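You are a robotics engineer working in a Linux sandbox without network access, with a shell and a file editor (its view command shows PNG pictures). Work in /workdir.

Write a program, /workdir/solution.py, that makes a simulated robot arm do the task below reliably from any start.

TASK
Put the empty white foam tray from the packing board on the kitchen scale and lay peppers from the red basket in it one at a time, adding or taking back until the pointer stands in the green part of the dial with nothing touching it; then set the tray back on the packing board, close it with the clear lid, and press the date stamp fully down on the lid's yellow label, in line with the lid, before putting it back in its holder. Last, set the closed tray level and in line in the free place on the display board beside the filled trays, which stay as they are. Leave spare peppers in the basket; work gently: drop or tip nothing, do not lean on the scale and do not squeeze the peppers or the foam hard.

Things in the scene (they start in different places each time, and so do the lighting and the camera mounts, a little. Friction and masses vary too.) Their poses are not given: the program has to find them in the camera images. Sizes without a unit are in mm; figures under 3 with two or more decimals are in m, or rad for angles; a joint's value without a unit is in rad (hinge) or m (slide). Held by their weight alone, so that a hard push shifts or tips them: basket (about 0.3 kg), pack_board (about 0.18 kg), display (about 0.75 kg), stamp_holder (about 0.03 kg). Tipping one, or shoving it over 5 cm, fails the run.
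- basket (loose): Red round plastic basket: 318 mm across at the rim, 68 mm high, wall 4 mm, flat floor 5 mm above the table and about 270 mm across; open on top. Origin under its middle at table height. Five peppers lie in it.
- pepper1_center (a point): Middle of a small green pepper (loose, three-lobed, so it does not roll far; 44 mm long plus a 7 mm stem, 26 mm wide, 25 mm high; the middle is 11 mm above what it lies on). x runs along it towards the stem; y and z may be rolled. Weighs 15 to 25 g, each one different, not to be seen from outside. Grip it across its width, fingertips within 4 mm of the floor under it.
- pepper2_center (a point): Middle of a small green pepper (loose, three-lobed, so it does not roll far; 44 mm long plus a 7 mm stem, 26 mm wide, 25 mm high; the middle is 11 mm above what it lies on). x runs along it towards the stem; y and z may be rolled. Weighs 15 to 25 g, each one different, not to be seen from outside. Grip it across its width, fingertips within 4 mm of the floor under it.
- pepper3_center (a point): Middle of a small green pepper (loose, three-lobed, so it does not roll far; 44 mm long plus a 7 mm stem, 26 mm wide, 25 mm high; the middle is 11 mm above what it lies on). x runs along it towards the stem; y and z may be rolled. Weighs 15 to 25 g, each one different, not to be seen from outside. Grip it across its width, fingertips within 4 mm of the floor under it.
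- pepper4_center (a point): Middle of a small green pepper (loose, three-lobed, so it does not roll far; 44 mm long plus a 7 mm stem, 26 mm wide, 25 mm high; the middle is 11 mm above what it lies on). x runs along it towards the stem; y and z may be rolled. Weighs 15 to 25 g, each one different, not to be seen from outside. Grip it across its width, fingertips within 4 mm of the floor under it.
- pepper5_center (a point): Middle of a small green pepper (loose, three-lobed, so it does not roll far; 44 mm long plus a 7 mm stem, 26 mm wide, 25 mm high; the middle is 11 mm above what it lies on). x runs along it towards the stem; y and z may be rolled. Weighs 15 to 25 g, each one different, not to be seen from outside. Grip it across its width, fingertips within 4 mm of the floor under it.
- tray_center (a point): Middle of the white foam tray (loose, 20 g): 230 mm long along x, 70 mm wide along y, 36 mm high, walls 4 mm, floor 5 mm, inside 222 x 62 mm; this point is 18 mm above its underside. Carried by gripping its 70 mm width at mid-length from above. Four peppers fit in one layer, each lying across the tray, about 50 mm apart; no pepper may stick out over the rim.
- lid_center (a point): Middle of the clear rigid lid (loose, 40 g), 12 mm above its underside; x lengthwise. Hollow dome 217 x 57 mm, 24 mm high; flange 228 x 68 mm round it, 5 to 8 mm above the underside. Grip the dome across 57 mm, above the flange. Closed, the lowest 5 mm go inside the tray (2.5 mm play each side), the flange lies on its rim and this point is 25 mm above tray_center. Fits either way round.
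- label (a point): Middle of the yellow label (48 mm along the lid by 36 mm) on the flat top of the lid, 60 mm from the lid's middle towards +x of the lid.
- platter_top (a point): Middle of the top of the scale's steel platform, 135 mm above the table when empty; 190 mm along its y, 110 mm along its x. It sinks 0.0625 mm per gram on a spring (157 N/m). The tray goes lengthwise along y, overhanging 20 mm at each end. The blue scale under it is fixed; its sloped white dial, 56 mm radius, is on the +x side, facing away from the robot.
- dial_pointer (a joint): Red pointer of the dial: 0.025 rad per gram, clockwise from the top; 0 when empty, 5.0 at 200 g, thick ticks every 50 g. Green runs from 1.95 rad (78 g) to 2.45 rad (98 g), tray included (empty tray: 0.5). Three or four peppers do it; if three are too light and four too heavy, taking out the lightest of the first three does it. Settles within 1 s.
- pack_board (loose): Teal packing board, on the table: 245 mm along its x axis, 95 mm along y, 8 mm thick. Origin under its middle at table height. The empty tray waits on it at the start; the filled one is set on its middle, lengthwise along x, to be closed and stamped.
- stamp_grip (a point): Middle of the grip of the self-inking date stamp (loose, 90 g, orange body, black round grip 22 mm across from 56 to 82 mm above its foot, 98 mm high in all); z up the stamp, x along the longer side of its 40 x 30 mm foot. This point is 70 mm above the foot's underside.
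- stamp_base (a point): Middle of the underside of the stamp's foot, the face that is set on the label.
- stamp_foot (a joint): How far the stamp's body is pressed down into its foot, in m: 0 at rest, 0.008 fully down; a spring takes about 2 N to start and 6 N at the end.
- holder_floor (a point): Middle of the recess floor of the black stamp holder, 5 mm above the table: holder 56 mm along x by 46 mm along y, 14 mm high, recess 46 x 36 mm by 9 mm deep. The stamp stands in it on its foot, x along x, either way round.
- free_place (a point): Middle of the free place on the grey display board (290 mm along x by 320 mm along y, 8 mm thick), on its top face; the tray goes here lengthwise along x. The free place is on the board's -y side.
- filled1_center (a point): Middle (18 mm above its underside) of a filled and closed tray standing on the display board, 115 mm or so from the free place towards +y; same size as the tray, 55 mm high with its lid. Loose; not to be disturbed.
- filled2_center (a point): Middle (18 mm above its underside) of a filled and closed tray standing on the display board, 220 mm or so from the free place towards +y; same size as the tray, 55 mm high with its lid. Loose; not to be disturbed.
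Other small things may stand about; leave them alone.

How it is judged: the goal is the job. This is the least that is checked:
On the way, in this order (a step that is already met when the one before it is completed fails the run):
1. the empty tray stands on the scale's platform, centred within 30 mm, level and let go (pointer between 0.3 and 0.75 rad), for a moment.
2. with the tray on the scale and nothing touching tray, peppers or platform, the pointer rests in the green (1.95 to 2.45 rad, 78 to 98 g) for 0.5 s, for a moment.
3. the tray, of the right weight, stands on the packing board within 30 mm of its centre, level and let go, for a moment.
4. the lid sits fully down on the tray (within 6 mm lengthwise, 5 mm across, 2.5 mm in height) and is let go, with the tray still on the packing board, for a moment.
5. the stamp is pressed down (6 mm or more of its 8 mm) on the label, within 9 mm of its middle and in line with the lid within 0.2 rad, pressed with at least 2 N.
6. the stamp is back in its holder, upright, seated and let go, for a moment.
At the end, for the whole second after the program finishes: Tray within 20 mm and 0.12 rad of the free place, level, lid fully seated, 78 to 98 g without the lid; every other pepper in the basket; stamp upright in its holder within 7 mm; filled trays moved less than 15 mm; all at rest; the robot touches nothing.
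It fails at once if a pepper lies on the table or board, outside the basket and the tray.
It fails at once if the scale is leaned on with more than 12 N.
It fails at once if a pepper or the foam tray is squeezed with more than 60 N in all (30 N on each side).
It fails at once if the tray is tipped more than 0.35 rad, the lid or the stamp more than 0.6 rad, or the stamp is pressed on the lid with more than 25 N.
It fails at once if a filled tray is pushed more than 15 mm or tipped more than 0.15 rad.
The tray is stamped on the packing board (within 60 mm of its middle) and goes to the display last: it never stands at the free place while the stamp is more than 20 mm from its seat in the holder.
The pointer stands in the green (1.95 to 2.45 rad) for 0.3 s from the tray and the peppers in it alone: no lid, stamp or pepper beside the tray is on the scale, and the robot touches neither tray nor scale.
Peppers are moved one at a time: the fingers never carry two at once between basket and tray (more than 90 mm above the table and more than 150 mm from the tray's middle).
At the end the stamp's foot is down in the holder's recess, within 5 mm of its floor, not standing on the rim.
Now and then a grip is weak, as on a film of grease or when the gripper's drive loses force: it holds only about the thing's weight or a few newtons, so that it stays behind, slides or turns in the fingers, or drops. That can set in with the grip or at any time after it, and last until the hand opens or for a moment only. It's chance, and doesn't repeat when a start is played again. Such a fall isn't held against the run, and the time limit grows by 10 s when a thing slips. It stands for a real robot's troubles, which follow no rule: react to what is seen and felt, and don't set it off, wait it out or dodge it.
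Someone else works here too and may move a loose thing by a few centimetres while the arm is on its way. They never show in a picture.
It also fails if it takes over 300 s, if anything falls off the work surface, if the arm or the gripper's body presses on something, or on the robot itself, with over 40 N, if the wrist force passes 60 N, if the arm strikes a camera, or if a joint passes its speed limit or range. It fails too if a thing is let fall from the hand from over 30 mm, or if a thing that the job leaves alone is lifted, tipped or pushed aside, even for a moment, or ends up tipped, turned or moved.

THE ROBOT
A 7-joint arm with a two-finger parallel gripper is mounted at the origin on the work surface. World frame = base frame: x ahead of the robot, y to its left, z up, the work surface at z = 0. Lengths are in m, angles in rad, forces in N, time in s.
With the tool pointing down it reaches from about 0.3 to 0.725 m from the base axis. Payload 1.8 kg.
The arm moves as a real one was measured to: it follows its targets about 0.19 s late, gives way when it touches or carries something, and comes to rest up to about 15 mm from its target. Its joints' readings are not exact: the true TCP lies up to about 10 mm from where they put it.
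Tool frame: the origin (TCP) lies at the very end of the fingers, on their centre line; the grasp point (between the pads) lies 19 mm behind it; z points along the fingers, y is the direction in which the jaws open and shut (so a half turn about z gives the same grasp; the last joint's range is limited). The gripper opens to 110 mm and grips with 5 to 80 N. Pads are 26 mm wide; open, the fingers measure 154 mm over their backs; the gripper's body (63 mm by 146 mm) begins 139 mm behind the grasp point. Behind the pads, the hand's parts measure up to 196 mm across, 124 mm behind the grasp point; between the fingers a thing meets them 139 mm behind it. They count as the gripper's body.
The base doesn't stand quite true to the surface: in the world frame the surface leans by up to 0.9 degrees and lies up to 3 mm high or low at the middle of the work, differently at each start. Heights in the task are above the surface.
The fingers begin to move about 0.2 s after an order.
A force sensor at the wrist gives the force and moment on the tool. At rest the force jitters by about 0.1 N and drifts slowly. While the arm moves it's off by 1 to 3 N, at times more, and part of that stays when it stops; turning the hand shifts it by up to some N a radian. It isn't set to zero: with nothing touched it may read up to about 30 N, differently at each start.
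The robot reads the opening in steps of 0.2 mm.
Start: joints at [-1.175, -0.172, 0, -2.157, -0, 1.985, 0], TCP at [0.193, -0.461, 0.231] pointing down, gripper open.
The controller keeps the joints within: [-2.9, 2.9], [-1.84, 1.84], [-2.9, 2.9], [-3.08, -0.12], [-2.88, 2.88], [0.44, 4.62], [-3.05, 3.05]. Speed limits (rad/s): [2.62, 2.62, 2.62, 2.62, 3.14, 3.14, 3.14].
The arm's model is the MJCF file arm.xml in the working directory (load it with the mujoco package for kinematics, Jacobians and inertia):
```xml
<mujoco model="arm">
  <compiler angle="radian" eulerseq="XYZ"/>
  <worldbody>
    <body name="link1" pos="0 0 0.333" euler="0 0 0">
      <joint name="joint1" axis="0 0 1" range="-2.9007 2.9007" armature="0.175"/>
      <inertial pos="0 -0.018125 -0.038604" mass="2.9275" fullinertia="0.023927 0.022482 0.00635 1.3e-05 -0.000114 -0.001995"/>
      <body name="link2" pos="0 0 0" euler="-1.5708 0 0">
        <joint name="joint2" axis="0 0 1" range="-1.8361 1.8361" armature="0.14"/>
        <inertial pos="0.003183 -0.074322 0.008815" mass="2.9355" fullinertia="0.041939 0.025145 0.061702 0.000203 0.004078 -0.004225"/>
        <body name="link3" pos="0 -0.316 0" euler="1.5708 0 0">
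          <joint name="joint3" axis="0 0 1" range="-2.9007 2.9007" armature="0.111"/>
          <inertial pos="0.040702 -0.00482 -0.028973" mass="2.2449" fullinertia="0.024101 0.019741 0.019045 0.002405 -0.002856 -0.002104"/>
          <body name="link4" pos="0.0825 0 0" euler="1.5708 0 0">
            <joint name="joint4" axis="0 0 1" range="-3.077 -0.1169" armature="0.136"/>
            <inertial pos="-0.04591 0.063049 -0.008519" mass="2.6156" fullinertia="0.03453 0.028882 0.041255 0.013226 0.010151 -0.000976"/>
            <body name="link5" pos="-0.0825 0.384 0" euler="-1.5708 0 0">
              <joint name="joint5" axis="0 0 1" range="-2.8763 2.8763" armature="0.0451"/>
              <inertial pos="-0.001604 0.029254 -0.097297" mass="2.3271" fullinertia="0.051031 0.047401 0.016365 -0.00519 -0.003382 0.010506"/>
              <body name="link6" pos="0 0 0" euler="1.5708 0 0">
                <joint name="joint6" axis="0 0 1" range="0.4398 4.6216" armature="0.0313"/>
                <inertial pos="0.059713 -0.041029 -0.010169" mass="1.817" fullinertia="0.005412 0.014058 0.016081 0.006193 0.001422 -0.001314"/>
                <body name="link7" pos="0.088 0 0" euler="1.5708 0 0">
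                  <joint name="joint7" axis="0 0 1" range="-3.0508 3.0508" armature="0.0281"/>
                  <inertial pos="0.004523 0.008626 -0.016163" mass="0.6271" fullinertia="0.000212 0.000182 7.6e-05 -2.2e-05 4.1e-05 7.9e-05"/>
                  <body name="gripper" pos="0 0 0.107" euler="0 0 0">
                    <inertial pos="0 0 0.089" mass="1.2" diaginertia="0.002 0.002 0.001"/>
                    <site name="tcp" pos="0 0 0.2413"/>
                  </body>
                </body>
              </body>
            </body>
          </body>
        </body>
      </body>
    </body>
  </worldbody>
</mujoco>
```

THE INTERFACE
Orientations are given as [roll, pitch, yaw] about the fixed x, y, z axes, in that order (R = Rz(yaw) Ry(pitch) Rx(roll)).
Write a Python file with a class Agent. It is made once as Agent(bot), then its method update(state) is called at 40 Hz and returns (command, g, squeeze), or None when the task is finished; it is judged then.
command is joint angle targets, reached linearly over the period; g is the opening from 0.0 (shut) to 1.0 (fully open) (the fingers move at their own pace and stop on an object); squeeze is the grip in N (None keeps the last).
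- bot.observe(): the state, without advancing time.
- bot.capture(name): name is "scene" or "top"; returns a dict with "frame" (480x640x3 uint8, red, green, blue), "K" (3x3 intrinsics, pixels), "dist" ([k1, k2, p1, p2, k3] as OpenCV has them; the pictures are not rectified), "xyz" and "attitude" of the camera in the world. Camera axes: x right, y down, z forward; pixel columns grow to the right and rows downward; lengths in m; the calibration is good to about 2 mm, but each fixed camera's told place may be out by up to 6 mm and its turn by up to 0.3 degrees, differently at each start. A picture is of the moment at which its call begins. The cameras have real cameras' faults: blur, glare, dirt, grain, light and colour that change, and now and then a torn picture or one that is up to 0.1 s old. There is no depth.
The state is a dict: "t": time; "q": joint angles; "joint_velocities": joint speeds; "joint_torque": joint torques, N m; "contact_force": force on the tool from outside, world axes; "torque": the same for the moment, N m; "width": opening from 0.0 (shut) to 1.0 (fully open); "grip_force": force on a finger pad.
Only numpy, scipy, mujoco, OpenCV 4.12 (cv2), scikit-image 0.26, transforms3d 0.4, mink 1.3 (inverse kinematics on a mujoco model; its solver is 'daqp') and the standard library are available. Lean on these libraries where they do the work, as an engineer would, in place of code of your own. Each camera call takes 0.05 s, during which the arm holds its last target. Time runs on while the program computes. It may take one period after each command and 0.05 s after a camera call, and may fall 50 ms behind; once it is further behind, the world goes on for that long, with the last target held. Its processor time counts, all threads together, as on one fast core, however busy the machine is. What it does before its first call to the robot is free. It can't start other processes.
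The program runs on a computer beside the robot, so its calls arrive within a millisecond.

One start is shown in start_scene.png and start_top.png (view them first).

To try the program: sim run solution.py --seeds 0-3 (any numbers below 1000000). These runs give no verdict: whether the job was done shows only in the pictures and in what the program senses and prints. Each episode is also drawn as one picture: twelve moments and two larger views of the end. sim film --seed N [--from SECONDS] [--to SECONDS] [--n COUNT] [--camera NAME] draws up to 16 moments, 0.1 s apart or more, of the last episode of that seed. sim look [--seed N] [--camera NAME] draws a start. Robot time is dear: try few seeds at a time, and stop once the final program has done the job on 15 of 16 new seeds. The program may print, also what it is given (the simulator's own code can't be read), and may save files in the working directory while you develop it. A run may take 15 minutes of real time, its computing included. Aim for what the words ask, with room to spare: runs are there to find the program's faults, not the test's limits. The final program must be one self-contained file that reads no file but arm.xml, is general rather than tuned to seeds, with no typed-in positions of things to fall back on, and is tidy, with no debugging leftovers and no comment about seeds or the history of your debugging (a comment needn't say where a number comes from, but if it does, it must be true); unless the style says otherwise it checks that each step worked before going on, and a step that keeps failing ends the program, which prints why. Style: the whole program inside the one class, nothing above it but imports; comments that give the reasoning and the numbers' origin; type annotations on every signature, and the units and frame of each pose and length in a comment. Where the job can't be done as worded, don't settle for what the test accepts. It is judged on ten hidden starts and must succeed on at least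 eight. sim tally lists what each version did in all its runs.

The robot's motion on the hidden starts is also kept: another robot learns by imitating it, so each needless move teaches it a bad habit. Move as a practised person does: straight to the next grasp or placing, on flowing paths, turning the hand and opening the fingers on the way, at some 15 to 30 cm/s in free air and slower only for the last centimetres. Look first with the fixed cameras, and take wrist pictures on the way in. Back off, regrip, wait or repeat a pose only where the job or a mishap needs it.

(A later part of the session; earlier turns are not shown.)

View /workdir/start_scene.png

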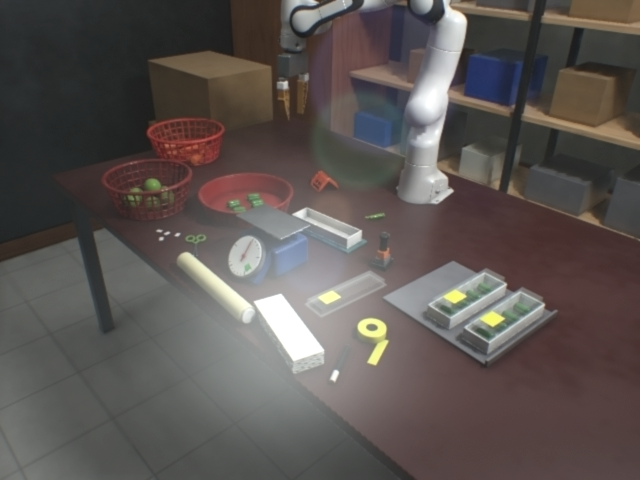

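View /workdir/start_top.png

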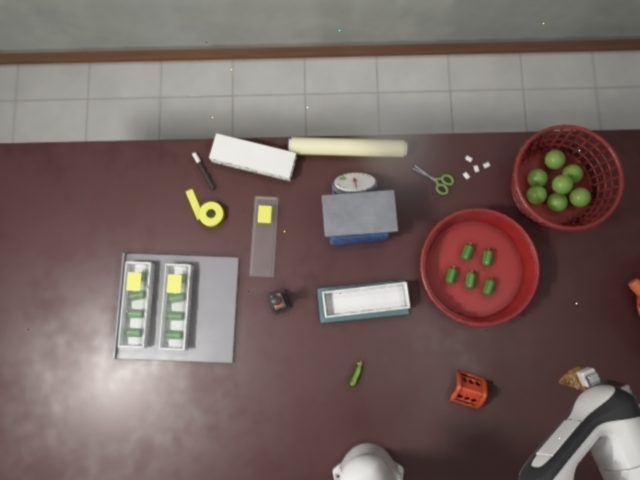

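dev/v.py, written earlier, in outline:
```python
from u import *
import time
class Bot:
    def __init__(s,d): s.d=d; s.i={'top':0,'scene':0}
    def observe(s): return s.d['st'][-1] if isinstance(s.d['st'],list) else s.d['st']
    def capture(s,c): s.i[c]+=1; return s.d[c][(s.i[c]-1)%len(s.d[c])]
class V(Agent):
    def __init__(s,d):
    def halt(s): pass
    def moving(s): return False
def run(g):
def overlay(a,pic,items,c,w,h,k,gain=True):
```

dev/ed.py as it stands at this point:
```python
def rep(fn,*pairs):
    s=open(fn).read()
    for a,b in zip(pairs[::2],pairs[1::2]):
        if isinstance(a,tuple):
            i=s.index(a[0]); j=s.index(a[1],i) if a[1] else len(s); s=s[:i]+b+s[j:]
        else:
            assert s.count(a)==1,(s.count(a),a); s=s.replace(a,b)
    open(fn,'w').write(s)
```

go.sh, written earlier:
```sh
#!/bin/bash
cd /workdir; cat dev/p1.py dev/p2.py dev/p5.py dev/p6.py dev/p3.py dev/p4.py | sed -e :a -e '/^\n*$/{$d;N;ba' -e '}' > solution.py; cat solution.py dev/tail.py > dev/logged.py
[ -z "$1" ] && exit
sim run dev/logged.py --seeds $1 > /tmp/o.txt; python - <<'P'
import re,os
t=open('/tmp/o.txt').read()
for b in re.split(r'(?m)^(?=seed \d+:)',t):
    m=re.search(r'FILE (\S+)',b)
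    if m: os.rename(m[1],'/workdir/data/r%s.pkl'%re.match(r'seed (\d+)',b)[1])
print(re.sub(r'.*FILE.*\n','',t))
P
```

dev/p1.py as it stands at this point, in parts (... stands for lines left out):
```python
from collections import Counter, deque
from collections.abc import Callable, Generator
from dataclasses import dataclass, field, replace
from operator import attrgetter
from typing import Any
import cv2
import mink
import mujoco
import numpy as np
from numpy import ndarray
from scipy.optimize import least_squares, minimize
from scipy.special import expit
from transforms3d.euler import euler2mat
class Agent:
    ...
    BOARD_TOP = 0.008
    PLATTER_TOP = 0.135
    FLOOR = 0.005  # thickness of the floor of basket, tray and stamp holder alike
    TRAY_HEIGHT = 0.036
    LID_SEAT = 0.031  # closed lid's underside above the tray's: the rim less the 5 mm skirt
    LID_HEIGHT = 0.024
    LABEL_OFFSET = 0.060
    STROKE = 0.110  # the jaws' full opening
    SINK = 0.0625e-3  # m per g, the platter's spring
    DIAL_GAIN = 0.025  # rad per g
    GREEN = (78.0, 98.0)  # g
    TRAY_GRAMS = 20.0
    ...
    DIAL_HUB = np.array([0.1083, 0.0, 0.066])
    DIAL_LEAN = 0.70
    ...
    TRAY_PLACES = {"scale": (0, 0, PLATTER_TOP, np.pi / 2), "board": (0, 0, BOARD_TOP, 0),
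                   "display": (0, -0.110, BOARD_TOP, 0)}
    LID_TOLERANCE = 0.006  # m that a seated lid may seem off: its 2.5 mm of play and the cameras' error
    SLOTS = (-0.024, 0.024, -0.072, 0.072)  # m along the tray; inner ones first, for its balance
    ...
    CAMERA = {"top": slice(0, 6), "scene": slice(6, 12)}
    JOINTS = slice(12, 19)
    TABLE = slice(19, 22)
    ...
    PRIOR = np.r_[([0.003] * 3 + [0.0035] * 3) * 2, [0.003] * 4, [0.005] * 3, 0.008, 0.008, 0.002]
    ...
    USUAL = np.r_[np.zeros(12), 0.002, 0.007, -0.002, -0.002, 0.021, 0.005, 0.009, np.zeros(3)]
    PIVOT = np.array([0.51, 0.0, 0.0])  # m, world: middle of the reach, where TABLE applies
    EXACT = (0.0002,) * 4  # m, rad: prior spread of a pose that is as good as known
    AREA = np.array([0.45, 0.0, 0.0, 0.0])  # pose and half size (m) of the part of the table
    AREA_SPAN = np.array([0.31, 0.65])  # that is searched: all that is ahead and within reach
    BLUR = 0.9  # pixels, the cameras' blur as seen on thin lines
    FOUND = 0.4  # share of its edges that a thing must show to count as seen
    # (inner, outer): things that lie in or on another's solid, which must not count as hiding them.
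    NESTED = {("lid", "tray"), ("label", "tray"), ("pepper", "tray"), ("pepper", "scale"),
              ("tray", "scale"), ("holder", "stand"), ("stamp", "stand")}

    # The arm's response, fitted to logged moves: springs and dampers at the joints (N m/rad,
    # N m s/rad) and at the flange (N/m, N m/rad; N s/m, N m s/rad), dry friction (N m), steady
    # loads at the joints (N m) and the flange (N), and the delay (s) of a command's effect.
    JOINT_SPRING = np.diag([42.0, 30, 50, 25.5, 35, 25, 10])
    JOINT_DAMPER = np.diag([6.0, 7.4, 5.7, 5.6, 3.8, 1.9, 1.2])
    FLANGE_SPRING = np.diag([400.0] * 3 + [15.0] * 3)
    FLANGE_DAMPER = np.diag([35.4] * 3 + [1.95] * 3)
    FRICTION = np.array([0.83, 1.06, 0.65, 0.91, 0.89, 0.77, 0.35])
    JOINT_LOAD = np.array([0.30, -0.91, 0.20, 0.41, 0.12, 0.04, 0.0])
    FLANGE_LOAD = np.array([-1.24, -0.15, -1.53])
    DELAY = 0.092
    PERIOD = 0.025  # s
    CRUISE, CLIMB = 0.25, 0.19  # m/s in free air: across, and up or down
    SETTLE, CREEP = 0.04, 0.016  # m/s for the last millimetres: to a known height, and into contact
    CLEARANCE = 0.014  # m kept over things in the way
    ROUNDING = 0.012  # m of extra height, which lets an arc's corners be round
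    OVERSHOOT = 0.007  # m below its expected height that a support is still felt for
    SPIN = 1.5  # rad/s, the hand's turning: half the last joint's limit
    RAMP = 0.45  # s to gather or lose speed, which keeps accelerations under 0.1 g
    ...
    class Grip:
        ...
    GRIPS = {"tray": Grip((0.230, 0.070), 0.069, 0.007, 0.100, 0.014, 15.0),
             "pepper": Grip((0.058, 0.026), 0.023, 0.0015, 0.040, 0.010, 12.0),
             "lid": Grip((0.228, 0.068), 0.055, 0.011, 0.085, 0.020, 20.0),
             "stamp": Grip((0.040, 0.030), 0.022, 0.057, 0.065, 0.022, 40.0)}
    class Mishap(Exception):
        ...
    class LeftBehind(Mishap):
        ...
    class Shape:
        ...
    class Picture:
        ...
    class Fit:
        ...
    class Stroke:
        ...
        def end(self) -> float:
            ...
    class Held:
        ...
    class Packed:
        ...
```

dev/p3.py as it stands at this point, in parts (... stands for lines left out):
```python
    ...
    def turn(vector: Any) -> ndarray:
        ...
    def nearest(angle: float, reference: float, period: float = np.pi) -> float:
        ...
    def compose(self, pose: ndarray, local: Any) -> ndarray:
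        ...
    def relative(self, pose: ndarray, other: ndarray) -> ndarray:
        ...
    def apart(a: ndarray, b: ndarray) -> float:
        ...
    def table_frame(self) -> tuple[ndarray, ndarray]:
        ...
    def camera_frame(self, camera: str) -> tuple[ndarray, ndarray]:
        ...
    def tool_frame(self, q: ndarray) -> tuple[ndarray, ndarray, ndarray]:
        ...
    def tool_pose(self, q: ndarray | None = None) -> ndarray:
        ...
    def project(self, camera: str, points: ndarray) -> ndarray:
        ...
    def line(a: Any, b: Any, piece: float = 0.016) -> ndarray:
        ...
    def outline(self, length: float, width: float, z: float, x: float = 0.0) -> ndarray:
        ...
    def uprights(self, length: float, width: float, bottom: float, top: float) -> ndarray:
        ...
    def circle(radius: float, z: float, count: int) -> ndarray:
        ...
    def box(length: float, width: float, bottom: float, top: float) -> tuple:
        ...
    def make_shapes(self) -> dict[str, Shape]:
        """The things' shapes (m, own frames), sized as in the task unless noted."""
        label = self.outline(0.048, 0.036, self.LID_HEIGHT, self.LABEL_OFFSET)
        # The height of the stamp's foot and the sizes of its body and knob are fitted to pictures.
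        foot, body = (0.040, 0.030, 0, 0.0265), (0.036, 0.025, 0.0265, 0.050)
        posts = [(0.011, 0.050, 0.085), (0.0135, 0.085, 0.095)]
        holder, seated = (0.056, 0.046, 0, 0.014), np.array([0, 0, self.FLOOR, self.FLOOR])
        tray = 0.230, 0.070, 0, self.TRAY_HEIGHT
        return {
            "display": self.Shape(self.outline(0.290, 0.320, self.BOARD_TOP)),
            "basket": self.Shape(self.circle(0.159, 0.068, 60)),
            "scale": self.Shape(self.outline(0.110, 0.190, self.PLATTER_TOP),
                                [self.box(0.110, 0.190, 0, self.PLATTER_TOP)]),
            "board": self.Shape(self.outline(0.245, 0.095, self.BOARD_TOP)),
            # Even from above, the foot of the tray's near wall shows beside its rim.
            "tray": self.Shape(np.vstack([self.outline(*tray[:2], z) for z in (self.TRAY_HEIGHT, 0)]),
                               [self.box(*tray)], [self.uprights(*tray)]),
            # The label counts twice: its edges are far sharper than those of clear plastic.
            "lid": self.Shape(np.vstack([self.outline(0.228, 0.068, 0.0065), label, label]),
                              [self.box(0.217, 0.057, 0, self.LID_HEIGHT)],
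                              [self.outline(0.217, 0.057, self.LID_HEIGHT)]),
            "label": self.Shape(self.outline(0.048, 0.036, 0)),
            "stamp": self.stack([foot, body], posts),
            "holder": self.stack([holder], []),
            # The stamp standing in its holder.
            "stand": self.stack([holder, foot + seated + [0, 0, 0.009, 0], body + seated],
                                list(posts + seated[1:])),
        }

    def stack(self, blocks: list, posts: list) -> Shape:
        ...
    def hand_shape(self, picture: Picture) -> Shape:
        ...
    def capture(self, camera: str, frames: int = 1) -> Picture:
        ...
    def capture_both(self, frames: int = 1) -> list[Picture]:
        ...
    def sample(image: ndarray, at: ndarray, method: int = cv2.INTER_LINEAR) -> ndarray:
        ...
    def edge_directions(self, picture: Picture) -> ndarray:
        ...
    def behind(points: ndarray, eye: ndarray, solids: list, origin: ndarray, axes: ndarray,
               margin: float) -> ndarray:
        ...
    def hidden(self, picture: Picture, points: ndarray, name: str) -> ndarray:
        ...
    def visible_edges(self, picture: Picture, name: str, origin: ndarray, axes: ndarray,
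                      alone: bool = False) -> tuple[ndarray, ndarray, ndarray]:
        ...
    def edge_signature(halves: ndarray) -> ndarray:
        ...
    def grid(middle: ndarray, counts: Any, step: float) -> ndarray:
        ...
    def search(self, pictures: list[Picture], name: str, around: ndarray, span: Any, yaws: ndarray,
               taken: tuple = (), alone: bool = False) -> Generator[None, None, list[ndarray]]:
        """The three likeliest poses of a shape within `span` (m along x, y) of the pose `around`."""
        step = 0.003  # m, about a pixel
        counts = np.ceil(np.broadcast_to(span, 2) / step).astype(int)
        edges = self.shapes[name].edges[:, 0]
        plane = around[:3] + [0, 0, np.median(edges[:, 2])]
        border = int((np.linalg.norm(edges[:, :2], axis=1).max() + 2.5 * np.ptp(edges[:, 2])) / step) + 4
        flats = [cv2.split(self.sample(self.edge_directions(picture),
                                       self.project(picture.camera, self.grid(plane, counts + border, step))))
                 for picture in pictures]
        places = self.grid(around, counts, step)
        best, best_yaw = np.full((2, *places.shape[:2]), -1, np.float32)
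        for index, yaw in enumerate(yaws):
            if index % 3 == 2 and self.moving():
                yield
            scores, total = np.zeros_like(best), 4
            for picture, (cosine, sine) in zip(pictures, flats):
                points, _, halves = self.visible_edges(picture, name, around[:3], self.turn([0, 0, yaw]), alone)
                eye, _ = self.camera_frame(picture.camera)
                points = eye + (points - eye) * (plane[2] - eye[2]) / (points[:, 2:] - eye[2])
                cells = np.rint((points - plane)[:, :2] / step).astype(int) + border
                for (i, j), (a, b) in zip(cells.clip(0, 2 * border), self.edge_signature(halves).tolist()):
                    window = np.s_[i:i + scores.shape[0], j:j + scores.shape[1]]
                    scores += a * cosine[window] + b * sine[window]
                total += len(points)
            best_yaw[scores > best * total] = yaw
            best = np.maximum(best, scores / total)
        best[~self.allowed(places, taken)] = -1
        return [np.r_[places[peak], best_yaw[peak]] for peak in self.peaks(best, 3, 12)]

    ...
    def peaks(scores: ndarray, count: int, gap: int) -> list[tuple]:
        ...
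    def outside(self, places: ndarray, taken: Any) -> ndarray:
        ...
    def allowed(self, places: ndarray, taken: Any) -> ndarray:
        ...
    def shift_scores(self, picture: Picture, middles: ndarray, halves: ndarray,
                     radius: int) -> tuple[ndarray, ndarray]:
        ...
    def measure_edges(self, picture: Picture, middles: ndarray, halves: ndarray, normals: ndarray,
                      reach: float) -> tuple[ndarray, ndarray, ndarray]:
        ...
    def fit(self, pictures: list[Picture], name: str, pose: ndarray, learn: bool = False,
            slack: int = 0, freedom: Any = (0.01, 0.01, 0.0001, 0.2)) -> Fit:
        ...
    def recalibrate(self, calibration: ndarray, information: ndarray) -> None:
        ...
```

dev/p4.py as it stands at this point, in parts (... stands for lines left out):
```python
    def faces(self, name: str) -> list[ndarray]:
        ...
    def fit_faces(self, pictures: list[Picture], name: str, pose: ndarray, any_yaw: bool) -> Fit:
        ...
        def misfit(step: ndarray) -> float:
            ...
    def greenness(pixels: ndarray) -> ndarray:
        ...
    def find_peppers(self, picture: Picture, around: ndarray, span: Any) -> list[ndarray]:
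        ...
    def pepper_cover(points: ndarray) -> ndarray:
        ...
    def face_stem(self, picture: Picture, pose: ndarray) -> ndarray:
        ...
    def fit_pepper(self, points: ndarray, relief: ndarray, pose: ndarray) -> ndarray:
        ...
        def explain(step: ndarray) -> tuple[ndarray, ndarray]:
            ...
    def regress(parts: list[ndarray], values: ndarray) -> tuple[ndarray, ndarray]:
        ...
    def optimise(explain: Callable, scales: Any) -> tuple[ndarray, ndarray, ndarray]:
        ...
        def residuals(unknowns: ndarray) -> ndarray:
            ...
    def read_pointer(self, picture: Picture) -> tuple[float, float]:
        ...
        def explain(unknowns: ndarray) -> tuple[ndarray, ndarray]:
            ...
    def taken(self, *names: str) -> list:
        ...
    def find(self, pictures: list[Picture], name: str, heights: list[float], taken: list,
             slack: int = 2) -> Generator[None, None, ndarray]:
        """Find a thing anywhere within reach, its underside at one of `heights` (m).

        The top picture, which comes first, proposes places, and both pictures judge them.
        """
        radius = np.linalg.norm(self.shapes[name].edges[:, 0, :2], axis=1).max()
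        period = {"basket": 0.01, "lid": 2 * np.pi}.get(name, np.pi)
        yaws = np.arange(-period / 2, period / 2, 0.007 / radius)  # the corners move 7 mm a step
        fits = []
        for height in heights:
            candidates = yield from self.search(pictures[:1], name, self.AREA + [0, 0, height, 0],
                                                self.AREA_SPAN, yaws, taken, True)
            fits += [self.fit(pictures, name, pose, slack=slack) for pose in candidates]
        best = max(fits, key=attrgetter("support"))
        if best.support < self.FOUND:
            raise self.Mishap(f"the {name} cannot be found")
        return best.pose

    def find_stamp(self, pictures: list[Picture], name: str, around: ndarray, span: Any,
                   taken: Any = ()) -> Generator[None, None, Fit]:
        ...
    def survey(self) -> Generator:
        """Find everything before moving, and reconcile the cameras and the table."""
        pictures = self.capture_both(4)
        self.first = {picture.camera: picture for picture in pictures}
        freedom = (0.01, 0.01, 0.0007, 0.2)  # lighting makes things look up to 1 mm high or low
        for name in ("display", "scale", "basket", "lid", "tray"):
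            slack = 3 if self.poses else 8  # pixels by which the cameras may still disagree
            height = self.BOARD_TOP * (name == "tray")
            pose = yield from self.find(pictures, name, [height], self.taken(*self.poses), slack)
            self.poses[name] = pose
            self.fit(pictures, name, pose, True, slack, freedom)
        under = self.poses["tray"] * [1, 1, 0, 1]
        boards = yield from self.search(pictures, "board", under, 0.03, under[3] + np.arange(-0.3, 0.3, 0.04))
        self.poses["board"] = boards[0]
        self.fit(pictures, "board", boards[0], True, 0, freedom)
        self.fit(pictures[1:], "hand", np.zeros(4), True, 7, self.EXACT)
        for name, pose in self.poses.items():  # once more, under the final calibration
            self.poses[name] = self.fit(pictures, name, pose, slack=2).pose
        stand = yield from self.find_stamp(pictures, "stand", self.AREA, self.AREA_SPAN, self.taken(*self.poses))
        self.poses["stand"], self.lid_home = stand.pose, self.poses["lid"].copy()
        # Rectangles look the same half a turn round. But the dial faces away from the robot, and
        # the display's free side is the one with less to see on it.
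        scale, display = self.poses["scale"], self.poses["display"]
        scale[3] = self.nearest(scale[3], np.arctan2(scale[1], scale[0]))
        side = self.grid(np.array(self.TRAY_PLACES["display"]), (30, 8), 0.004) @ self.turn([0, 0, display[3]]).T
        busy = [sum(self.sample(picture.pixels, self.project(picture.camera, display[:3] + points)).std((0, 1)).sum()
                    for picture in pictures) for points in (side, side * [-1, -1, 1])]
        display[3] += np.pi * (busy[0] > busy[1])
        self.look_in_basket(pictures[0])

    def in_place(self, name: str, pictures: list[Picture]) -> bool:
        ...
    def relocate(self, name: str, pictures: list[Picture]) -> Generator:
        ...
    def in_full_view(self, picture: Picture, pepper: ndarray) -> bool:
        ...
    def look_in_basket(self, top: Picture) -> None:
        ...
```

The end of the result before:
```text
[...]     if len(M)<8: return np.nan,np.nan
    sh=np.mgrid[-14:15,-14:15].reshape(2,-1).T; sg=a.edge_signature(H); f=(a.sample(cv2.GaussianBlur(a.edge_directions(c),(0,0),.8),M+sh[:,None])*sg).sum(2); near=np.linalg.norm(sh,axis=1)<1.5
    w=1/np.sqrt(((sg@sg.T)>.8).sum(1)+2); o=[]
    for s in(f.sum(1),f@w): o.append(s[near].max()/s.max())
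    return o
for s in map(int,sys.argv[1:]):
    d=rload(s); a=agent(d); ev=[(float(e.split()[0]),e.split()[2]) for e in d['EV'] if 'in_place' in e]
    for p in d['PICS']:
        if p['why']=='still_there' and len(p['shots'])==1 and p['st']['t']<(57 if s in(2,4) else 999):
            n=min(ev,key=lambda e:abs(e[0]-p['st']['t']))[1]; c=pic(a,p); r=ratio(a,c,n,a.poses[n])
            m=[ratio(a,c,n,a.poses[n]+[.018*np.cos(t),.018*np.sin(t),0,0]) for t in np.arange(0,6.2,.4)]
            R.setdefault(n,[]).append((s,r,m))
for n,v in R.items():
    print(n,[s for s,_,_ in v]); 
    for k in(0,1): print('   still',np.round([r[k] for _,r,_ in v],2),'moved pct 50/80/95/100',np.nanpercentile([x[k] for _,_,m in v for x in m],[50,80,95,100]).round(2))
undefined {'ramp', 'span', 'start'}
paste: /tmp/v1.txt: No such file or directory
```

```bash
cd /workdir/dev && cat lint.py
```

```text
import ast,re,sys
s=open('/workdir/solution.py').read(); t=ast.parse(s); c=t.body[-1]
D={n.name for n in c.body if hasattr(n,'name')}|{x.id for n in c.body if isinstance(n,ast.Assign) for g in n.targets for x in ast.walk(g) if isinstance(x,ast.Name)}
A=[n for n in ast.walk(c) if isinstance(n,ast.Attribute) and getattr(n.value,'id','')=='self']
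D|={n.attr for n in A if isinstance(n.ctx,ast.Store)}; U={n.attr for n in A if isinstance(n.ctx,ast.Load)}
if D-U-{'__init__','update'}: print('unused',D-U-{'__init__','update'})
for f in ast.walk(c):
    if isinstance(f,ast.FunctionDef) and (f.returns is None or any(a.annotation is None and a.arg!='self' for a in f.args.args)): print('unannotated',f.name)
if U-D: sys.exit(f'undefined {U-D}')
```

```bash
cd /workdir/dev && export OMP_NUM_THREADS=1 && sed -i "s/^if U-D: /U-={'ramp','span','start'}\nif U-D: /" lint.py && ./go.sh; python v.py > /tmp/v1.txt; paste -d'\n' /tmp/v0.txt /tmp/v1.txt | cut -c1-260 | head -70
```

```text
unused {'CREEP', 'Grip'}
0 2.37 [0.462 0.503 0.031] [0.682 0.044 0.059] [ 0.526 -0.333 -0.003] [ 0.451  0.248 -0.045] [ 0.453  0.011 -1.441] [ 0.45   0.011 -1.523] [0.623 0.261 0.383] [ 0.524  8.814 -3.377 -3.979 19.918  1.575 11.225  8.715  4.811  2.111]
0 2.4 [0.462 0.502 0.031] [0.683 0.044 0.059] [ 0.526 -0.334 -0.003] [ 0.451  0.247 -0.045] [ 0.454  0.01  -1.441] [ 0.45   0.01  -1.523] [0.623 0.261 0.37 ] [ 0.416  8.65  -3.525 -4.048 20.299  1.759 11.014  8.307  3.796  2.185]
    stamp [-0.001 -0.001  0.    -0.   ] dial [-0.051  0.29   0.525  0.181] pep [-0.653 -0.572 -0.41  -0.776 -0.437] [-0.003  0.007] [-0.006  0.106] 0.012 0.028
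    stamp [-0.001 -0.002  0.    -0.013] dial [0.025 0.332 0.522 0.181] pep [-0.653 -0.571 -0.41  -0.776 -0.436] [-0.003  0.007] [-0.006  0.106] 0.015 0.034
1 2.33 [0.475 0.505 0.019] [0.663 0.008 0.188] [ 0.517 -0.301 -0.003] [0.622 0.257 0.081] [ 0.439 -0.004 -1.497] [ 0.449 -0.006 -1.5  ] [0.436 0.232 0.056] [ 1.345  9.113 -2.733 -4.656 22.422 -1.298 10.104 -1.499 13.182 -1.766]
1 2.29 [0.475 0.505 0.019] [0.663 0.008 0.188] [ 0.517 -0.301 -0.003] [0.621 0.257 0.081] [ 0.439 -0.005 -1.498] [ 0.449 -0.007 -1.499] [0.436 0.232 0.071] [ 1.169  9.062 -2.994 -4.766 23.533 -1.062  9.997 -1.845 12.526 -1.665]
    stamp [ 0.003 -0.006  0.     0.009] dial [0.55  0.347 0.185 0.177] pep [0.386 0.436 0.306 0.703 0.392] [-0.003  0.001] [-0.021  0.106] 0.015 0.028
    stamp [ 0.004 -0.006  0.     0.023] dial [0.522 0.361 0.181 0.177] pep [0.387 0.437 0.306 0.705 0.392] [-0.009  0.004] [-0.015  0.097] 0.015 0.032
2 2.22 [0.447 0.512 0.028] [ 0.669  0.038 -0.159] [ 0.515 -0.323 -0.004] [0.456 0.259 0.033] [ 0.454  0.044 -1.464] [ 0.452  0.041 -1.497] [0.635 0.272 2.928] [ 0.302  9.015 -3.557 -4.068 19.818  5.545 12.074  5.266 -3.374  3.297]
2 2.24 [0.447 0.512 0.027] [ 0.669  0.038 -0.159] [ 0.514 -0.324 -0.004] [0.455 0.259 0.032] [ 0.454  0.043 -1.465] [ 0.452  0.041 -1.499] [0.635 0.272 2.905] [ 0.115  9.102 -3.746 -4.25  20.048  4.916 12.534  4.941 -4.641  3.167]
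    stamp [0.002 0.003 0.    3.167] dial [0.213 0.288 0.376 0.186] pep [-0.355 -0.284 -0.632 -0.594 -0.663] [-0.     0.004] [0.003 0.1  ] 0.014 0.033
    stamp [0.002 0.002 0.    3.143] dial [0.219 0.295 0.366 0.185] pep [-0.354 -0.283 -0.632 -0.593 -0.663] [-0.     0.007] [-0.009  0.109] 0.014 0.032
3 2.22 [ 0.471  0.505 -0.043] [ 0.644  0.028 -0.162] [ 0.498 -0.34  -0.002] [0.447 0.259 0.078] [ 0.446  0.03  -1.597] [ 0.45   0.034 -1.54 ] [0.616 0.272 2.68 ] [ 2.124  4.358 -2.007  0.775 20.18   4.65   5.308  1.926 -9.727 -3.54 ]
3 2.29 [ 0.471  0.505 -0.043] [ 0.644  0.028 -0.162] [ 0.498 -0.34  -0.001] [0.447 0.259 0.078] [0.446 0.03  1.544] [0.45  0.034 1.602] [0.616 0.271 2.674] [  2.137   4.254  -2.05    0.668  20.441   4.176   4.541   1.54  -10.697  -3.644]
    stamp [0.    0.002 0.    3.163] dial [0.254 0.146 0.147 0.325] pep [-0.042  0.097  0.331 -0.009 -0.101] [0.003 0.001] [-0.02   0.099] 0.012 0.03
    stamp [0.    0.001 0.    3.157] dial [0.239 0.16  0.135 0.325] pep [-0.041  0.096  0.332 -0.008 -0.1  ] [0.003 0.01 ] [-0.02   0.096] 0.013 0.034
4 2.35 [0.476 0.516 0.026] [ 0.661  0.04  -0.11 ] [ 0.54  -0.327 -0.001] [0.612 0.263 0.063] [ 0.439  0.016 -1.518] [ 0.448  0.02  -1.557] [0.437 0.24  2.837] [ 3.044  7.248 -0.794 -3.938 18.233 10.308  7.42  -1.281 14.019  2.569]
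4 2.19 [0.476 0.516 0.026] [ 0.661  0.04  -0.11 ] [ 0.54  -0.327 -0.001] [0.612 0.263 0.063] [ 0.44   0.015 -1.519] [ 0.45   0.022 -1.553] [0.436 0.239 2.78 ] [ 2.973  7.152 -0.883 -3.996 18.372 10.529  7.31  -1.549 13.207  2.615]
    stamp [ 0.    -0.005 -0.     3.196] dial [0.109 0.25  0.482 0.224] pep [-0.383 -0.464 -0.505 -0.616 -0.599] [-0.006  0.004] [-0.022  0.095] 0.014 0.031
    stamp [ 0.    -0.005 -0.     3.139] dial [0.078 0.271 0.47  0.224] pep [-0.382 -0.463 -0.504 -0.617 -0.599] [-0.006  0.007] [-0.022  0.095] 0.015 0.033
5 2.3 [ 0.451  0.511 -0.048] [0.687 0.047 0.083] [ 0.544 -0.295 -0.005] [ 0.452  0.26  -0.06 ] [0.448 0.022 1.426] [0.453 0.025 1.501] [ 0.625  0.282 -0.051] [ 0.177  9.157 -3.794 -4.463 23.071  5.252 14.123  6.367  1.622  4.558]
5 2.18 [ 0.451  0.51  -0.048] [0.687 0.047 0.083] [ 0.544 -0.295 -0.005] [ 0.452  0.26  -0.06 ] [0.448 0.021 1.426] [0.454 0.025 1.501] [ 0.626  0.282 -0.055] [ 0.082  8.929 -3.917 -4.517 23.198  5.588 13.8    5.827  0.452  4.669]
    stamp [ 0.007  0.004  0.    -0.053] dial [-0.274  0.25   0.409  0.18 ] pep [-0.475 -0.463 -0.367 -0.066 -0.454] [0.    0.001] [-0.002  0.097] 0.014 0.03
    stamp [ 0.007  0.004  0.    -0.057] dial [-0.319  0.245  0.402  0.18 ] pep [-0.474 -0.462 -0.367 -0.066 -0.453] [0.003 0.007] [-0.021  0.108] 0.016 0.03
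6 2.24 [0.442 0.518 0.055] [ 0.665  0.023 -0.034] [ 0.525 -0.333 -0.004] [0.453 0.233 0.078] [ 0.45   0.008 -1.494] [ 0.456  0.013 -1.459] [0.637 0.253 0.315] [ 2.777  7.32  -1.318 -2.788 22.501 12.339  8.09  -3.117 12.943  2.914]
6 2.22 [0.442 0.518 0.055] [ 0.665  0.023 -0.034] [ 0.525 -0.334 -0.004] [0.453 0.233 0.078] [ 0.45   0.008 -1.495] [ 0.457  0.013 -1.458] [0.638 0.253 0.315] [ 2.701  7.231 -1.31  -2.738 21.529 12.928  8.557 -3.161 12.48   2.927]
    stamp [ 0.    -0.001  0.    -0.008] dial [-0.656  0.251  0.555  0.225] pep [ 0.007  0.051 -0.211 -0.14  -0.192] [-0.009  0.002] [-0.009  0.109] 0.015 0.036
    stamp [ 0.001 -0.001  0.    -0.008] dial [-0.662  0.252  0.551  0.225] pep [ 0.009  0.051 -0.14  -0.211 -0.191] [-0.009  0.002] [-0.009  0.11 ] 0.013 0.028
7 2.38 [ 0.459  0.509 -0.02 ] [0.661 0.039 0.004] [ 0.526 -0.306 -0.005] [0.448 0.235 0.087] [0.453 0.002 1.395] [0.447 0.001 1.495] [0.615 0.276 0.255] [ 2.706  7.06  -1.564 -1.63  23.384  5.15   5.981 15.455  1.834 -1.116]
7 2.39 [ 0.459  0.508 -0.02 ] [0.661 0.038 0.004] [ 0.526 -0.306 -0.005] [0.448 0.234 0.087] [0.454 0.001 1.396] [ 0.448 -0.001  1.495] [0.613 0.274 0.24 ] [ 2.537  6.664 -1.81  -1.692 23.998  5.696  5.44  14.47   0.12  -0.87 ]
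    stamp [-0.004 -0.002  0.    -0.003] dial [0.093 0.115 0.759 0.221] pep [-0.514 -0.036 -0.392 -0.129 -0.252] [0.    0.001] [-0.021  0.109] 0.011 0.03
    stamp [-0.005 -0.003  0.    -0.018] dial [0.051 0.119 0.754 0.22 ] pep [-0.513 -0.035 -0.391 -0.128 -0.25 ] [ 0.    -0.002] [-0.021  0.109] 0.013 0.03
8 2.29 [ 0.459  0.507 -0.007] [0.661 0.023 0.031] [ 0.509 -0.302 -0.008] [0.616 0.261 0.111] [ 0.448 -0.007  1.541] [ 0.448 -0.004  1.461] [0.426 0.278 0.333] [ 1.743  5.114 -1.865  0.18  17.473 11.019 12.271 -0.288  8.764 -0.078]
8 2.37 [ 0.459  0.506 -0.007] [0.661 0.023 0.032] [ 0.509 -0.302 -0.008] [0.616 0.26  0.111] [ 0.448 -0.007  1.54 ] [ 0.448 -0.004  1.461] [0.426 0.278 0.346] [ 1.701  4.97  -1.929  0.158 17.674 11.208 12.092 -0.678  7.982 -0.1  ]
    stamp [ 0.001  0.002  0.    -0.01 ] dial [-0.307  0.226  0.636  0.201] pep [0.317 0.273 0.169 0.173 0.201] [0.    0.004] [-0.006  0.097] 0.012 0.032
    stamp [0.001 0.001 0.    0.003] dial [-0.248  0.224  0.642  0.194] pep [0.317 0.275 0.169 0.174 0.202] [0.    0.004] [-0.021  0.109] 0.012 0.033
9 2.1 [ 0.442  0.515 -0.032] [ 0.672  0.024 -0.165] [ 0.539 -0.332 -0.004] [0.629 0.253 0.024] [ 0.455  0.019 -1.414] [ 0.448  0.023 -1.504] [0.425 0.242 3.417] [ 0.75  10.062 -2.975 -4.35  20.417  1.642 15.174 -3.77  12.477  0.467]
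9 2.33 [ 0.442  0.515 -0.032] [ 0.672  0.025 -0.165] [ 0.54  -0.331 -0.004] [0.63  0.254 0.024] [ 0.461 -0.009 -1.414] [ 0.449  0.023 -1.504] [0.426 0.242 0.28 ] [ 0.574  9.706 -3.177 -4.167 20.478  1.7   14.884 -4.895 11.676  1.303]
    stamp [-0.005 -0.001 -0.     3.126] dial [0.118 0.177 1.001 0.234] pep [0.031 0.458 0.512 0.431 0.363] [-0.003  0.013] [-0.005  0.097] 0.011 0.028
    stamp [-0.004 -0.001 -0.    -0.012] dial [0.276 0.217 0.976 0.234] pep [0.032 0.458 0.512 0.36  0.43 ] [-0.003  0.01 ] [-0.005  0.097] 0.013 0.032
10 2.02 [ 0.444  0.512 -0.034] [0.653 0.019 0.071] [ 0.541 -0.345  0.   ] [0.615 0.25  0.066] [ 0.448 -0.007 -1.594] [ 0.44  -0.001 -1.544] [0.432 0.259 3.136] [ 0.723  6.041 -3.639 -2.683 24.128  1.797  7.338 -2.556  9.886 -3.242]
10 2.26 [ 0.444  0.512 -0.034] [0.653 0.018 0.071] [ 0.54  -0.346 -0.001] [0.615 0.25  0.066] [ 0.446 -0.01  -1.595] [ 0.439 -0.001 -1.547] [0.43  0.258 3.107] [ 0.899  6.345 -3.478 -2.845 24.588  1.952  7.416 -1.735  9.681 -4.113]
    stamp [ 0.001 -0.004 -0.     3.106] dial [-0.397  0.266  0.816  0.194] pep [-0.442 -0.133 -0.176 -0.152 -0.203] [0.006 0.007] [-0.015  0.108] 0.014 0.029
    stamp [-0.    -0.005 -0.     3.077] dial [-0.355  0.261  0.806  0.195] pep [-0.443 -0.135 -0.177 -0.153 -0.203] [0.003 0.013] [0.004 0.1  ] 0.016 0.033
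11 2.01 [ 0.44   0.504 -0.016] [ 0.653  0.037 -0.154] [ 0.499 -0.323 -0.006] [ 0.62   0.267 -0.079] [ 0.455  0.006 -1.54 ] [ 0.448  0.003 -1.488] [0.455 0.244 0.245] [ 3.744  7.188 -0.652 -1.791 26.458  7.419  6.25   2.484  6.204  0.939]
11 2.33 [ 0.44   0.504 -0.015] [ 0.654  0.038 -0.153] [ 0.501 -0.321 -0.005] [ 0.621  0.268 -0.078] [ 0.441  0.006 -1.485] [ 0.453  0.004 -1.531] [0.453 0.243 0.258] [ 3.133  6.344 -1.265 -1.155 25.912  6.745  6.22   3.278  4.844  0.566]
    stamp [ 0.003  0.004 -0.     0.014] dial [-0.251  0.186  1.047  0.254] pep [-0.484 -0.522 -0.693 -0.352 -0.508] [-0.006  0.004] [-0.006  0.097] 0.011 0.028
    stamp [ 0.001  0.003 -0.     0.027] dial [-0.169  0.17   1.056  0.262] pep [-0.484 -0.521 -0.351 -0.693 -0.507] [-0.006  0.004] [-0.003  0.109] 0.011 0.03
12 1.97 [0.465 0.512 0.043] [0.677 0.013 0.113] [ 0.499 -0.318 -0.007] [ 0.628  0.28  -0.086] [0.455 0.031 1.399] [0.447 0.026 1.474] [0.438 0.254 0.137] [ 4.645 10.839  0.259 -3.882 27.291  4.411  6.462  4.357 -4.513 -3.783]
12 2.29 [0.465 0.512 0.043] [0.677 0.012 0.113] [ 0.501 -0.315 -0.007] [ 0.628  0.279 -0.086] [0.455 0.03  1.4  ] [0.447 0.026 1.473] [0.438 0.254 0.089] [ 4.662 10.899  0.251 -4.122 27.273  4.538  5.898  3.72  -6.032 -3.878]
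    stamp [-0.005 -0.     0.     0.033] dial [ 0.567  0.145 -0.779  0.187] pep [-0.323 -0.387 -0.522 -0.629 -0.216] [-0.003  0.004] [-0.013  0.098] 0.013 0.032
    stamp [-0.005 -0.     0.    -0.015] dial [ 0.517  0.15  -0.792  0.187] pep [-0.386 -0.323 -0.522 -0.628 -0.215] [-0.003  0.004] [-0.013  0.098] 0.011 0.033
13 2.14 [0.463 0.522 0.043] [ 0.671  0.046 -0.111] [ 0.543 -0.302 -0.004] [0.625 0.255 0.054] [0.45  0.023 1.491] [0.454 0.029 1.584] [0.456 0.262 0.198] [ 2.745  8.277 -1.764 -3.145 27.007  6.735  5.744  3.609 13.549  3.187]
13 2.4 [0.463 0.522 0.043] [ 0.671  0.045 -0.111] [ 0.543 -0.303 -0.004] [0.625 0.255 0.053] [0.45  0.022 1.491] [0.454 0.028 1.585] [0.456 0.261 0.187] [ 2.716  8.072 -1.841 -3.182 27.47   6.897  5.406  3.139 12.674  3.231]
    stamp [-0.001 -0.002  0.     0.015] dial [-0.14   0.261  0.649  0.192] pep [-0.311 -0.265 -0.521 -0.259 -0.08 ] [-0.004 -0.002] [-0.016  0.095] 0.013 0.031
    stamp [-0.002 -0.003  0.     0.004] dial [-0.168  0.266  0.642  0.192] pep [-0.31  -0.265 -0.521 -0.259 -0.081] [-0.003  0.007] [-0.016  0.095] 0.013 0.038
14 2.1 [0.464 0.516 0.041] [0.679 0.003 0.172] [ 0.537 -0.333 -0.005] [ 0.444  0.24  -0.081] [ 0.447  0.037 -1.405] [ 0.435  0.032 -1.403] [0.626 0.275 0.12 ] [ 3.734  8.021 -0.509 -3.293 21.801  5.414  3.331 -2.511  1.21  -0.264]
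14 2.22 [0.464 0.515 0.041] [0.679 0.003 0.172] [ 0.537 -0.333 -0.005] [ 0.444  0.239 -0.081] [ 0.447  0.036 -1.405] [ 0.432  0.034 -1.402] [0.627 0.275 0.109] [ 3.698  7.918 -0.572 -3.324 22.054  5.614  3.175 -2.655  0.64  -0.234]
    stamp [ 0.001 -0.003 -0.    -0.013] dial [0.128 0.155 0.      inf] pep [0.095 0.462 0.32  0.294 0.211] [-0.003 -0.002] [-0.019  0.098] 0.013 0.026
    stamp [ 0.001 -0.003 -0.    -0.024] dial [0.111 0.155 0.      inf] pep [0.096 0.463 0.321 0.295 0.212] [-0.003  0.001] [-0.019  0.098] 0.015 0.032
15 2.26 [0.47  0.509 0.029] [ 0.667  0.006 -0.097] [ 0.53  -0.311 -0.006] [0.432 0.253 0.089] [ 0.454 -0.012  1.437] [ 0.45  -0.006  1.536] [0.612 0.273 2.577] [ 3.085  7.719 -1.342 -2.31  24.339  2.434  3.683 13.931  7.377 -3.271]
15 2.41 [0.47  0.508 0.028] [ 0.667  0.005 -0.097] [ 0.53  -0.311 -0.006] [0.432 0.252 0.088] [ 0.454 -0.013  1.437] [ 0.45  -0.007  1.537] [0.611 0.272 2.592] [ 3.01   7.566 -1.407 -2.481 24.105  2.778  3.703 13.443  5.785 -3.269]
    stamp [ 0.002 -0.    -0.     3.124] dial [-0.13   0.122  0.712  0.248] pep [-0.287 -0.527 -0.283 -0.305 -0.234] [0.003 0.007] [-0.021  0.101] 0.012 0.032
    stamp [ 0.001 -0.001  0.     3.139] dial [-0.162  0.145  0.702  0.248] pep [-0.288 -0.527 -0.283 -0.304 -0.233] [0.003 0.007] [-0.021  0.107] 0.015 0.036
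```

```bash
cd /workdir/dev && export OMP_NUM_THREADS=1 && cat > /tmp/t.py <<'E'
import sys; sys.path.insert(0,'.')
from v import *
I=[]
for s,old in ((9,[.455,.019,.008,-1.414]),(11,[.455,.006,.008,-1.54]),(10,[.448,-.007,.008,-1.594])):
    a=V(load(s)); top,sc,_=survey(a); p=a.poses['tray']
    for c in (top,sc):
        I+= [overlay(a,c,[],p[:3],110,70,4),overlay(a,c,[('tray',p)],p[:3],110,70,4),overlay(a,c,[('tray',np.array(old))],p[:3],110,70,4)]
save('/tmp/a.png',tile(I,3))
E
python /tmp/t.py
```

View /tmp/a.png

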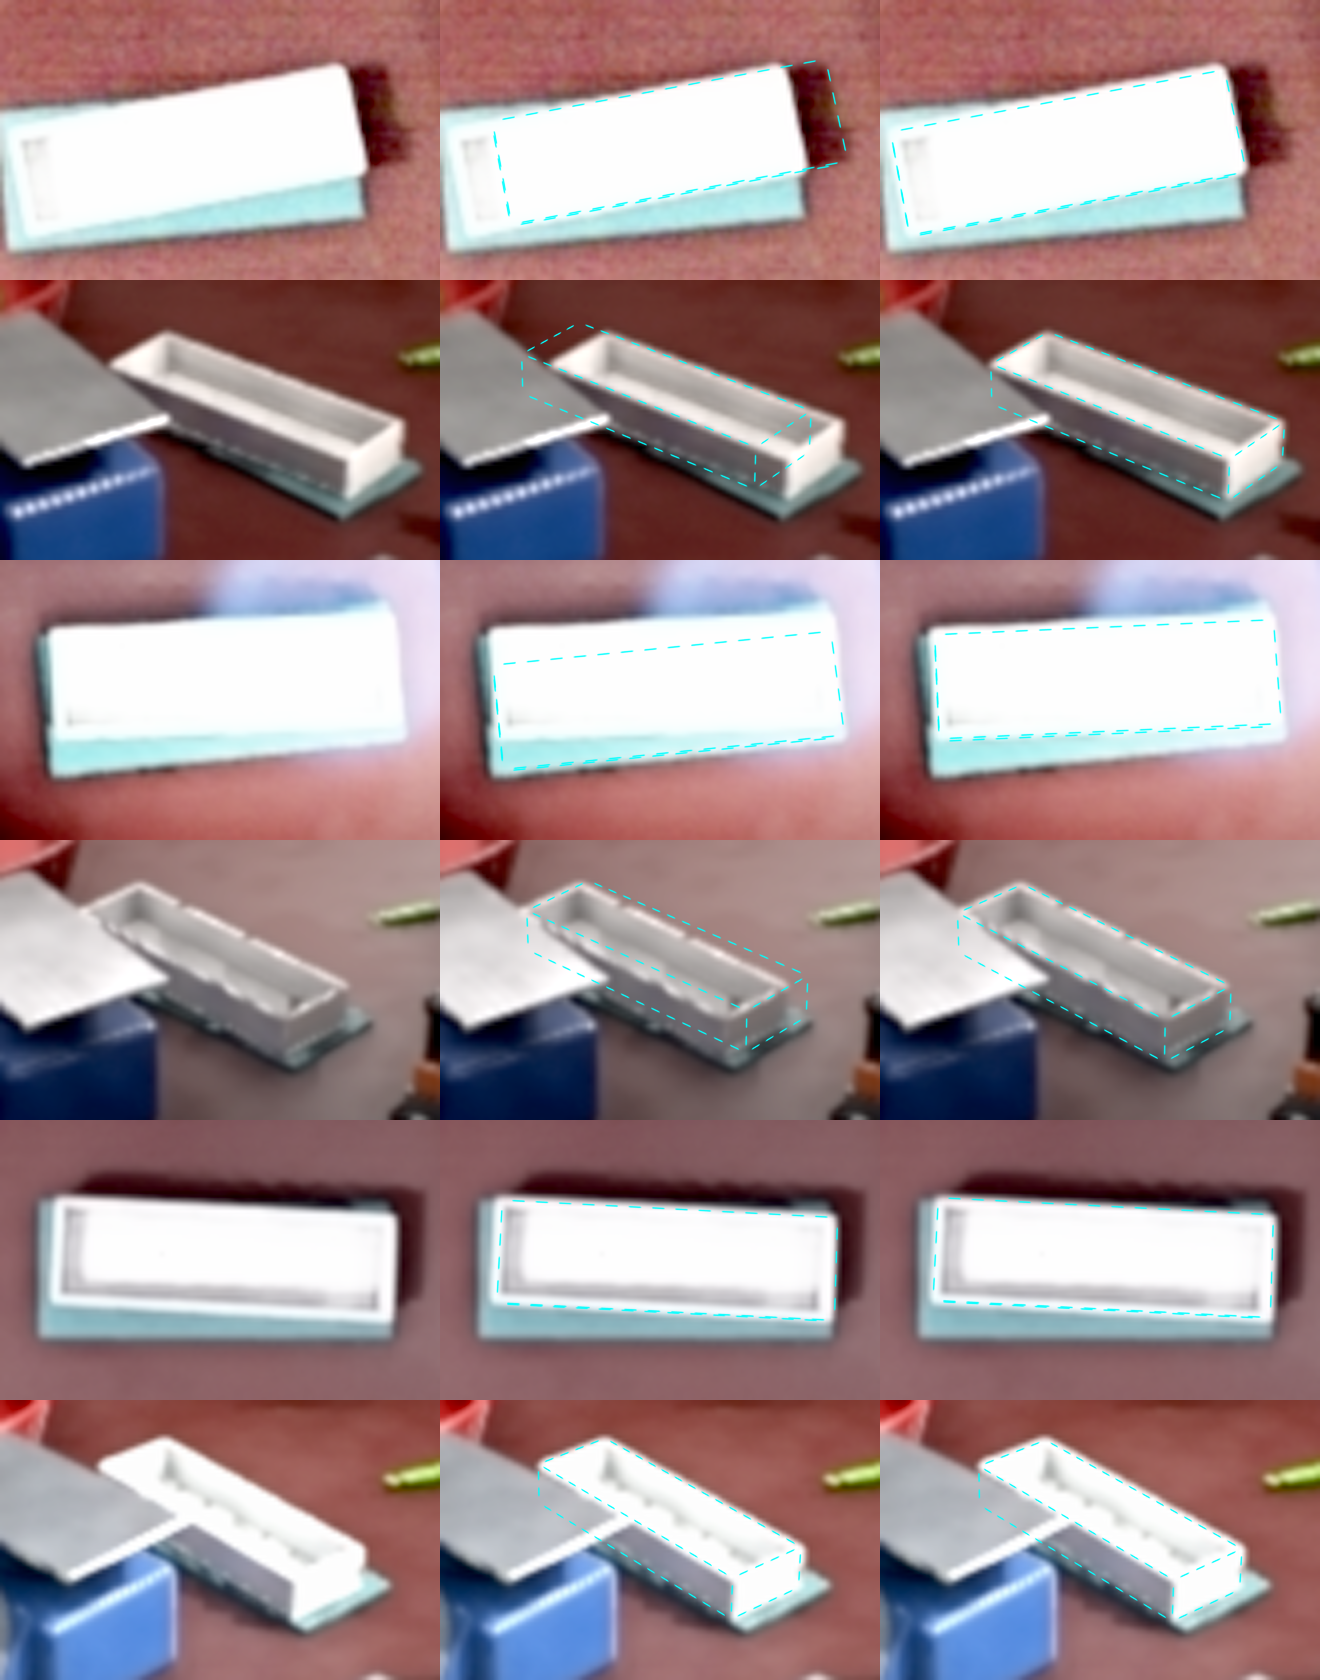

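```bash
cd /workdir/dev && export OMP_NUM_THREADS=1 && cat > /tmp/e.py <<'E'
import sys; sys.path.insert(0,'.')
from ed import rep
rep('p1.py',('    NESTED =','\n\n    # The arm\'s response'),'''    NESTED = {("lid", "tray"), ("label", "tray"), ("pepper", "tray"), ("holder", "stand"), ("stamp", "stand")}''')
rep('p3.py','''            "scale": self.Shape(''','''            # The scale's solid stops short of the platter, which sinks under the tray.
            "scale": self.Shape(''','''self.box(0.110, 0.190, 0, self.PLATTER_TOP)]''','''self.box(0.110, 0.190, 0, self.PLATTER_TOP - 0.012)]''',
'''        return [np.r_[places[peak], best_yaw[peak]] for peak in self.peaks(best, 3, 12)]''',
'''        return [np.r_[places[peak], best_yaw[peak]] for peak in self.peaks(best, 3, 12 if alone else 2)]''')
rep('p4.py','''        best = max(fits, key=attrgetter("support"))
        if best.support < self.FOUND:
            raise self.Mishap(f"the {name} cannot be found")''','''        # From above a shadow can pass for an edge, so both pictures search the neighbourhood.
        rough = max(fits, key=attrgetter("support")).pose
        candidates = yield from self.search(pictures, name, rough, 0.04, rough[3] + np.arange(-0.12, 0.13, 0.03))
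        fits += [self.fit(pictures, name, pose) for pose in candidates]
        best = max(fits, key=attrgetter("support"))
        if best.support < self.FOUND:
            raise self.Mishap(f"the {name} cannot be found")''',
'self.poses[name] = self.fit(pictures, name, pose, slack=2).pose','self.poses[name] = self.fit(pictures, name, pose).pose',
'self.fit(pictures, name, pose, True, slack, freedom)','self.fit(pictures, name, pose, True, slack * (name != "tray"), freedom)')
E
python /tmp/e.py; cat > cmp.py <<'E'
import re,sys,numpy as np
np.set_printoptions(suppress=True,linewidth=200,precision=0)
def L(f): return [np.array([[float(x) for x in b.split()] for b in re.findall(r'\[(.*?)\]',l)[:7]]) for l in open(f) if l[0]!=' ']
for s,(a,b) in enumerate(zip(L(sys.argv[1]),L(sys.argv[2]))):
    d=b-a; print(s,np.hypot(d[:,0],d[:,1])*1e3,((d[:,2]+np.pi/2)%np.pi-np.pi/2)*1e3)
E
python v.py > /tmp/v1.txt; python cmp.py /tmp/v0.txt /tmp/v1.txt
cat > /tmp/t.py <<'E'
import sys; sys.path.insert(0,'.')
from v import *
for s in range(16):
    a=V(load(s)); top,sc,_=survey(a); o=[]
    for n in ('tray','lid','board'):
        p=a.poses[n]; F=[a.fit([top,sc],n,a.compose(p,[x,y,0,0])) for x in np.arange(-.032,.033,.008) for y in np.arange(-.016,.017,.008)]
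        o+=[n,round(a.fit([top,sc],n,p).support,2),round(max(f.support for f in F if a.apart(f.pose,p)>.005),2)]
    print(s,*o)
E
python /tmp/t.py
```

```text
0 [1. 1. 1. 1. 1. 1. 0.] [0. 0. 0. 0. 0. 1. 3.]
1 [1. 1. 0. 1. 1. 1. 1.] [  1.   0.  90.   0.  -1.   1. -26.]
2 [1. 1. 1. 1. 2. 2. 2.] [  0.   0.  30.  -1.  -2.  -3. -33.]
3 [1. 1. 0. 0. 0. 1. 1.] [ 0.  0.  0.  1. -1.  0. -3.]
4 [0. 0. 1. 0. 1. 3. 1.] [  0.   0.   0.   0.   0.   4. -17.]
5 [1. 1. 0. 0. 0. 1. 1.] [ 0.  0.  0.  0.  0.  0. -8.]
6 [9. 0. 1. 0. 0. 1. 2.] [  4.   1.   1.   0.   0.   2. -37.]
7 [1. 1. 0. 1. 1. 1. 1.] [ 0.  0.  0. -1.  1.  1. -2.]
8 [1. 1. 1. 1. 1. 1. 0.] [ 0.  0.  0.  0. -0.  2.  5.]
9 [0. 0. 1. 0. 1. 0. 0.] [  0.   0.   0.   0.   1.   0. -11.]
10 [1. 1. 1. 1. 1. 1. 3.] [  1.   1.   0.   0.   0.  -1. -14.]
11 [4. 1. 2. 1. 1. 1. 1.] [ 1.  0.  0.  0.  1.  1. 39.]
12 [1. 1. 1. 1. 3. 2. 1.] [  0.   0. -60.   0.   1.  -2. -57.]
13 [0. 1. 1. 0. 1. 1. 1.] [ 0.  0. 60.  0.  0.  0.  1.]
14 [1. 1. 2. 1. 1. 2. 1.] [-1.  0.  0.  0. -1.  1. -3.]
15 [1. 1. 1. 1. 1. 2. 1.] [   0.    0. -120.    0.    4.   -3.   46.]
0 tray 0.81 0.73 lid 0.7 0.64 board 0.83 0.83
1 tray 0.83 0.75 lid 0.86 0.68 board 0.86 0.91
2 tray 0.76 0.75 lid 0.81 0.67 board 0.64 0.68
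3 tray 0.73 0.69 lid 0.78 0.68 board 0.85 0.8
4 tray 0.73 0.69 lid 0.85 0.75 board 0.93 0.87
5 tray 0.73 0.7 lid 0.72 0.66 board 0.9 0.86
6 tray 0.79 0.74 lid 0.79 0.68 board 0.84 0.78
7 tray 0.79 0.75 lid 0.85 0.77 board 0.68 0.86
8 tray 0.73 0.64 lid 0.62 0.48 board 0.81 0.71
9 tray 0.83 0.7 lid 0.79 0.64 board 0.92 0.8
10 tray 0.83 0.76 lid 0.77 0.63 board 0.85 0.8
11 tray 0.76 0.66 lid 0.87 0.67 board 0.73 0.81
12 tray 0.72 0.68 lid 0.79 0.69 board 0.8 0.82
13 tray 0.8 0.77 lid 0.81 0.67 board 0.85 0.84
14 tray 0.81 0.73 lid 0.81 0.67 board 0.63 0.79
15 tray 0.8 0.7 lid 0.88 0.8 board 0.83 0.8
```

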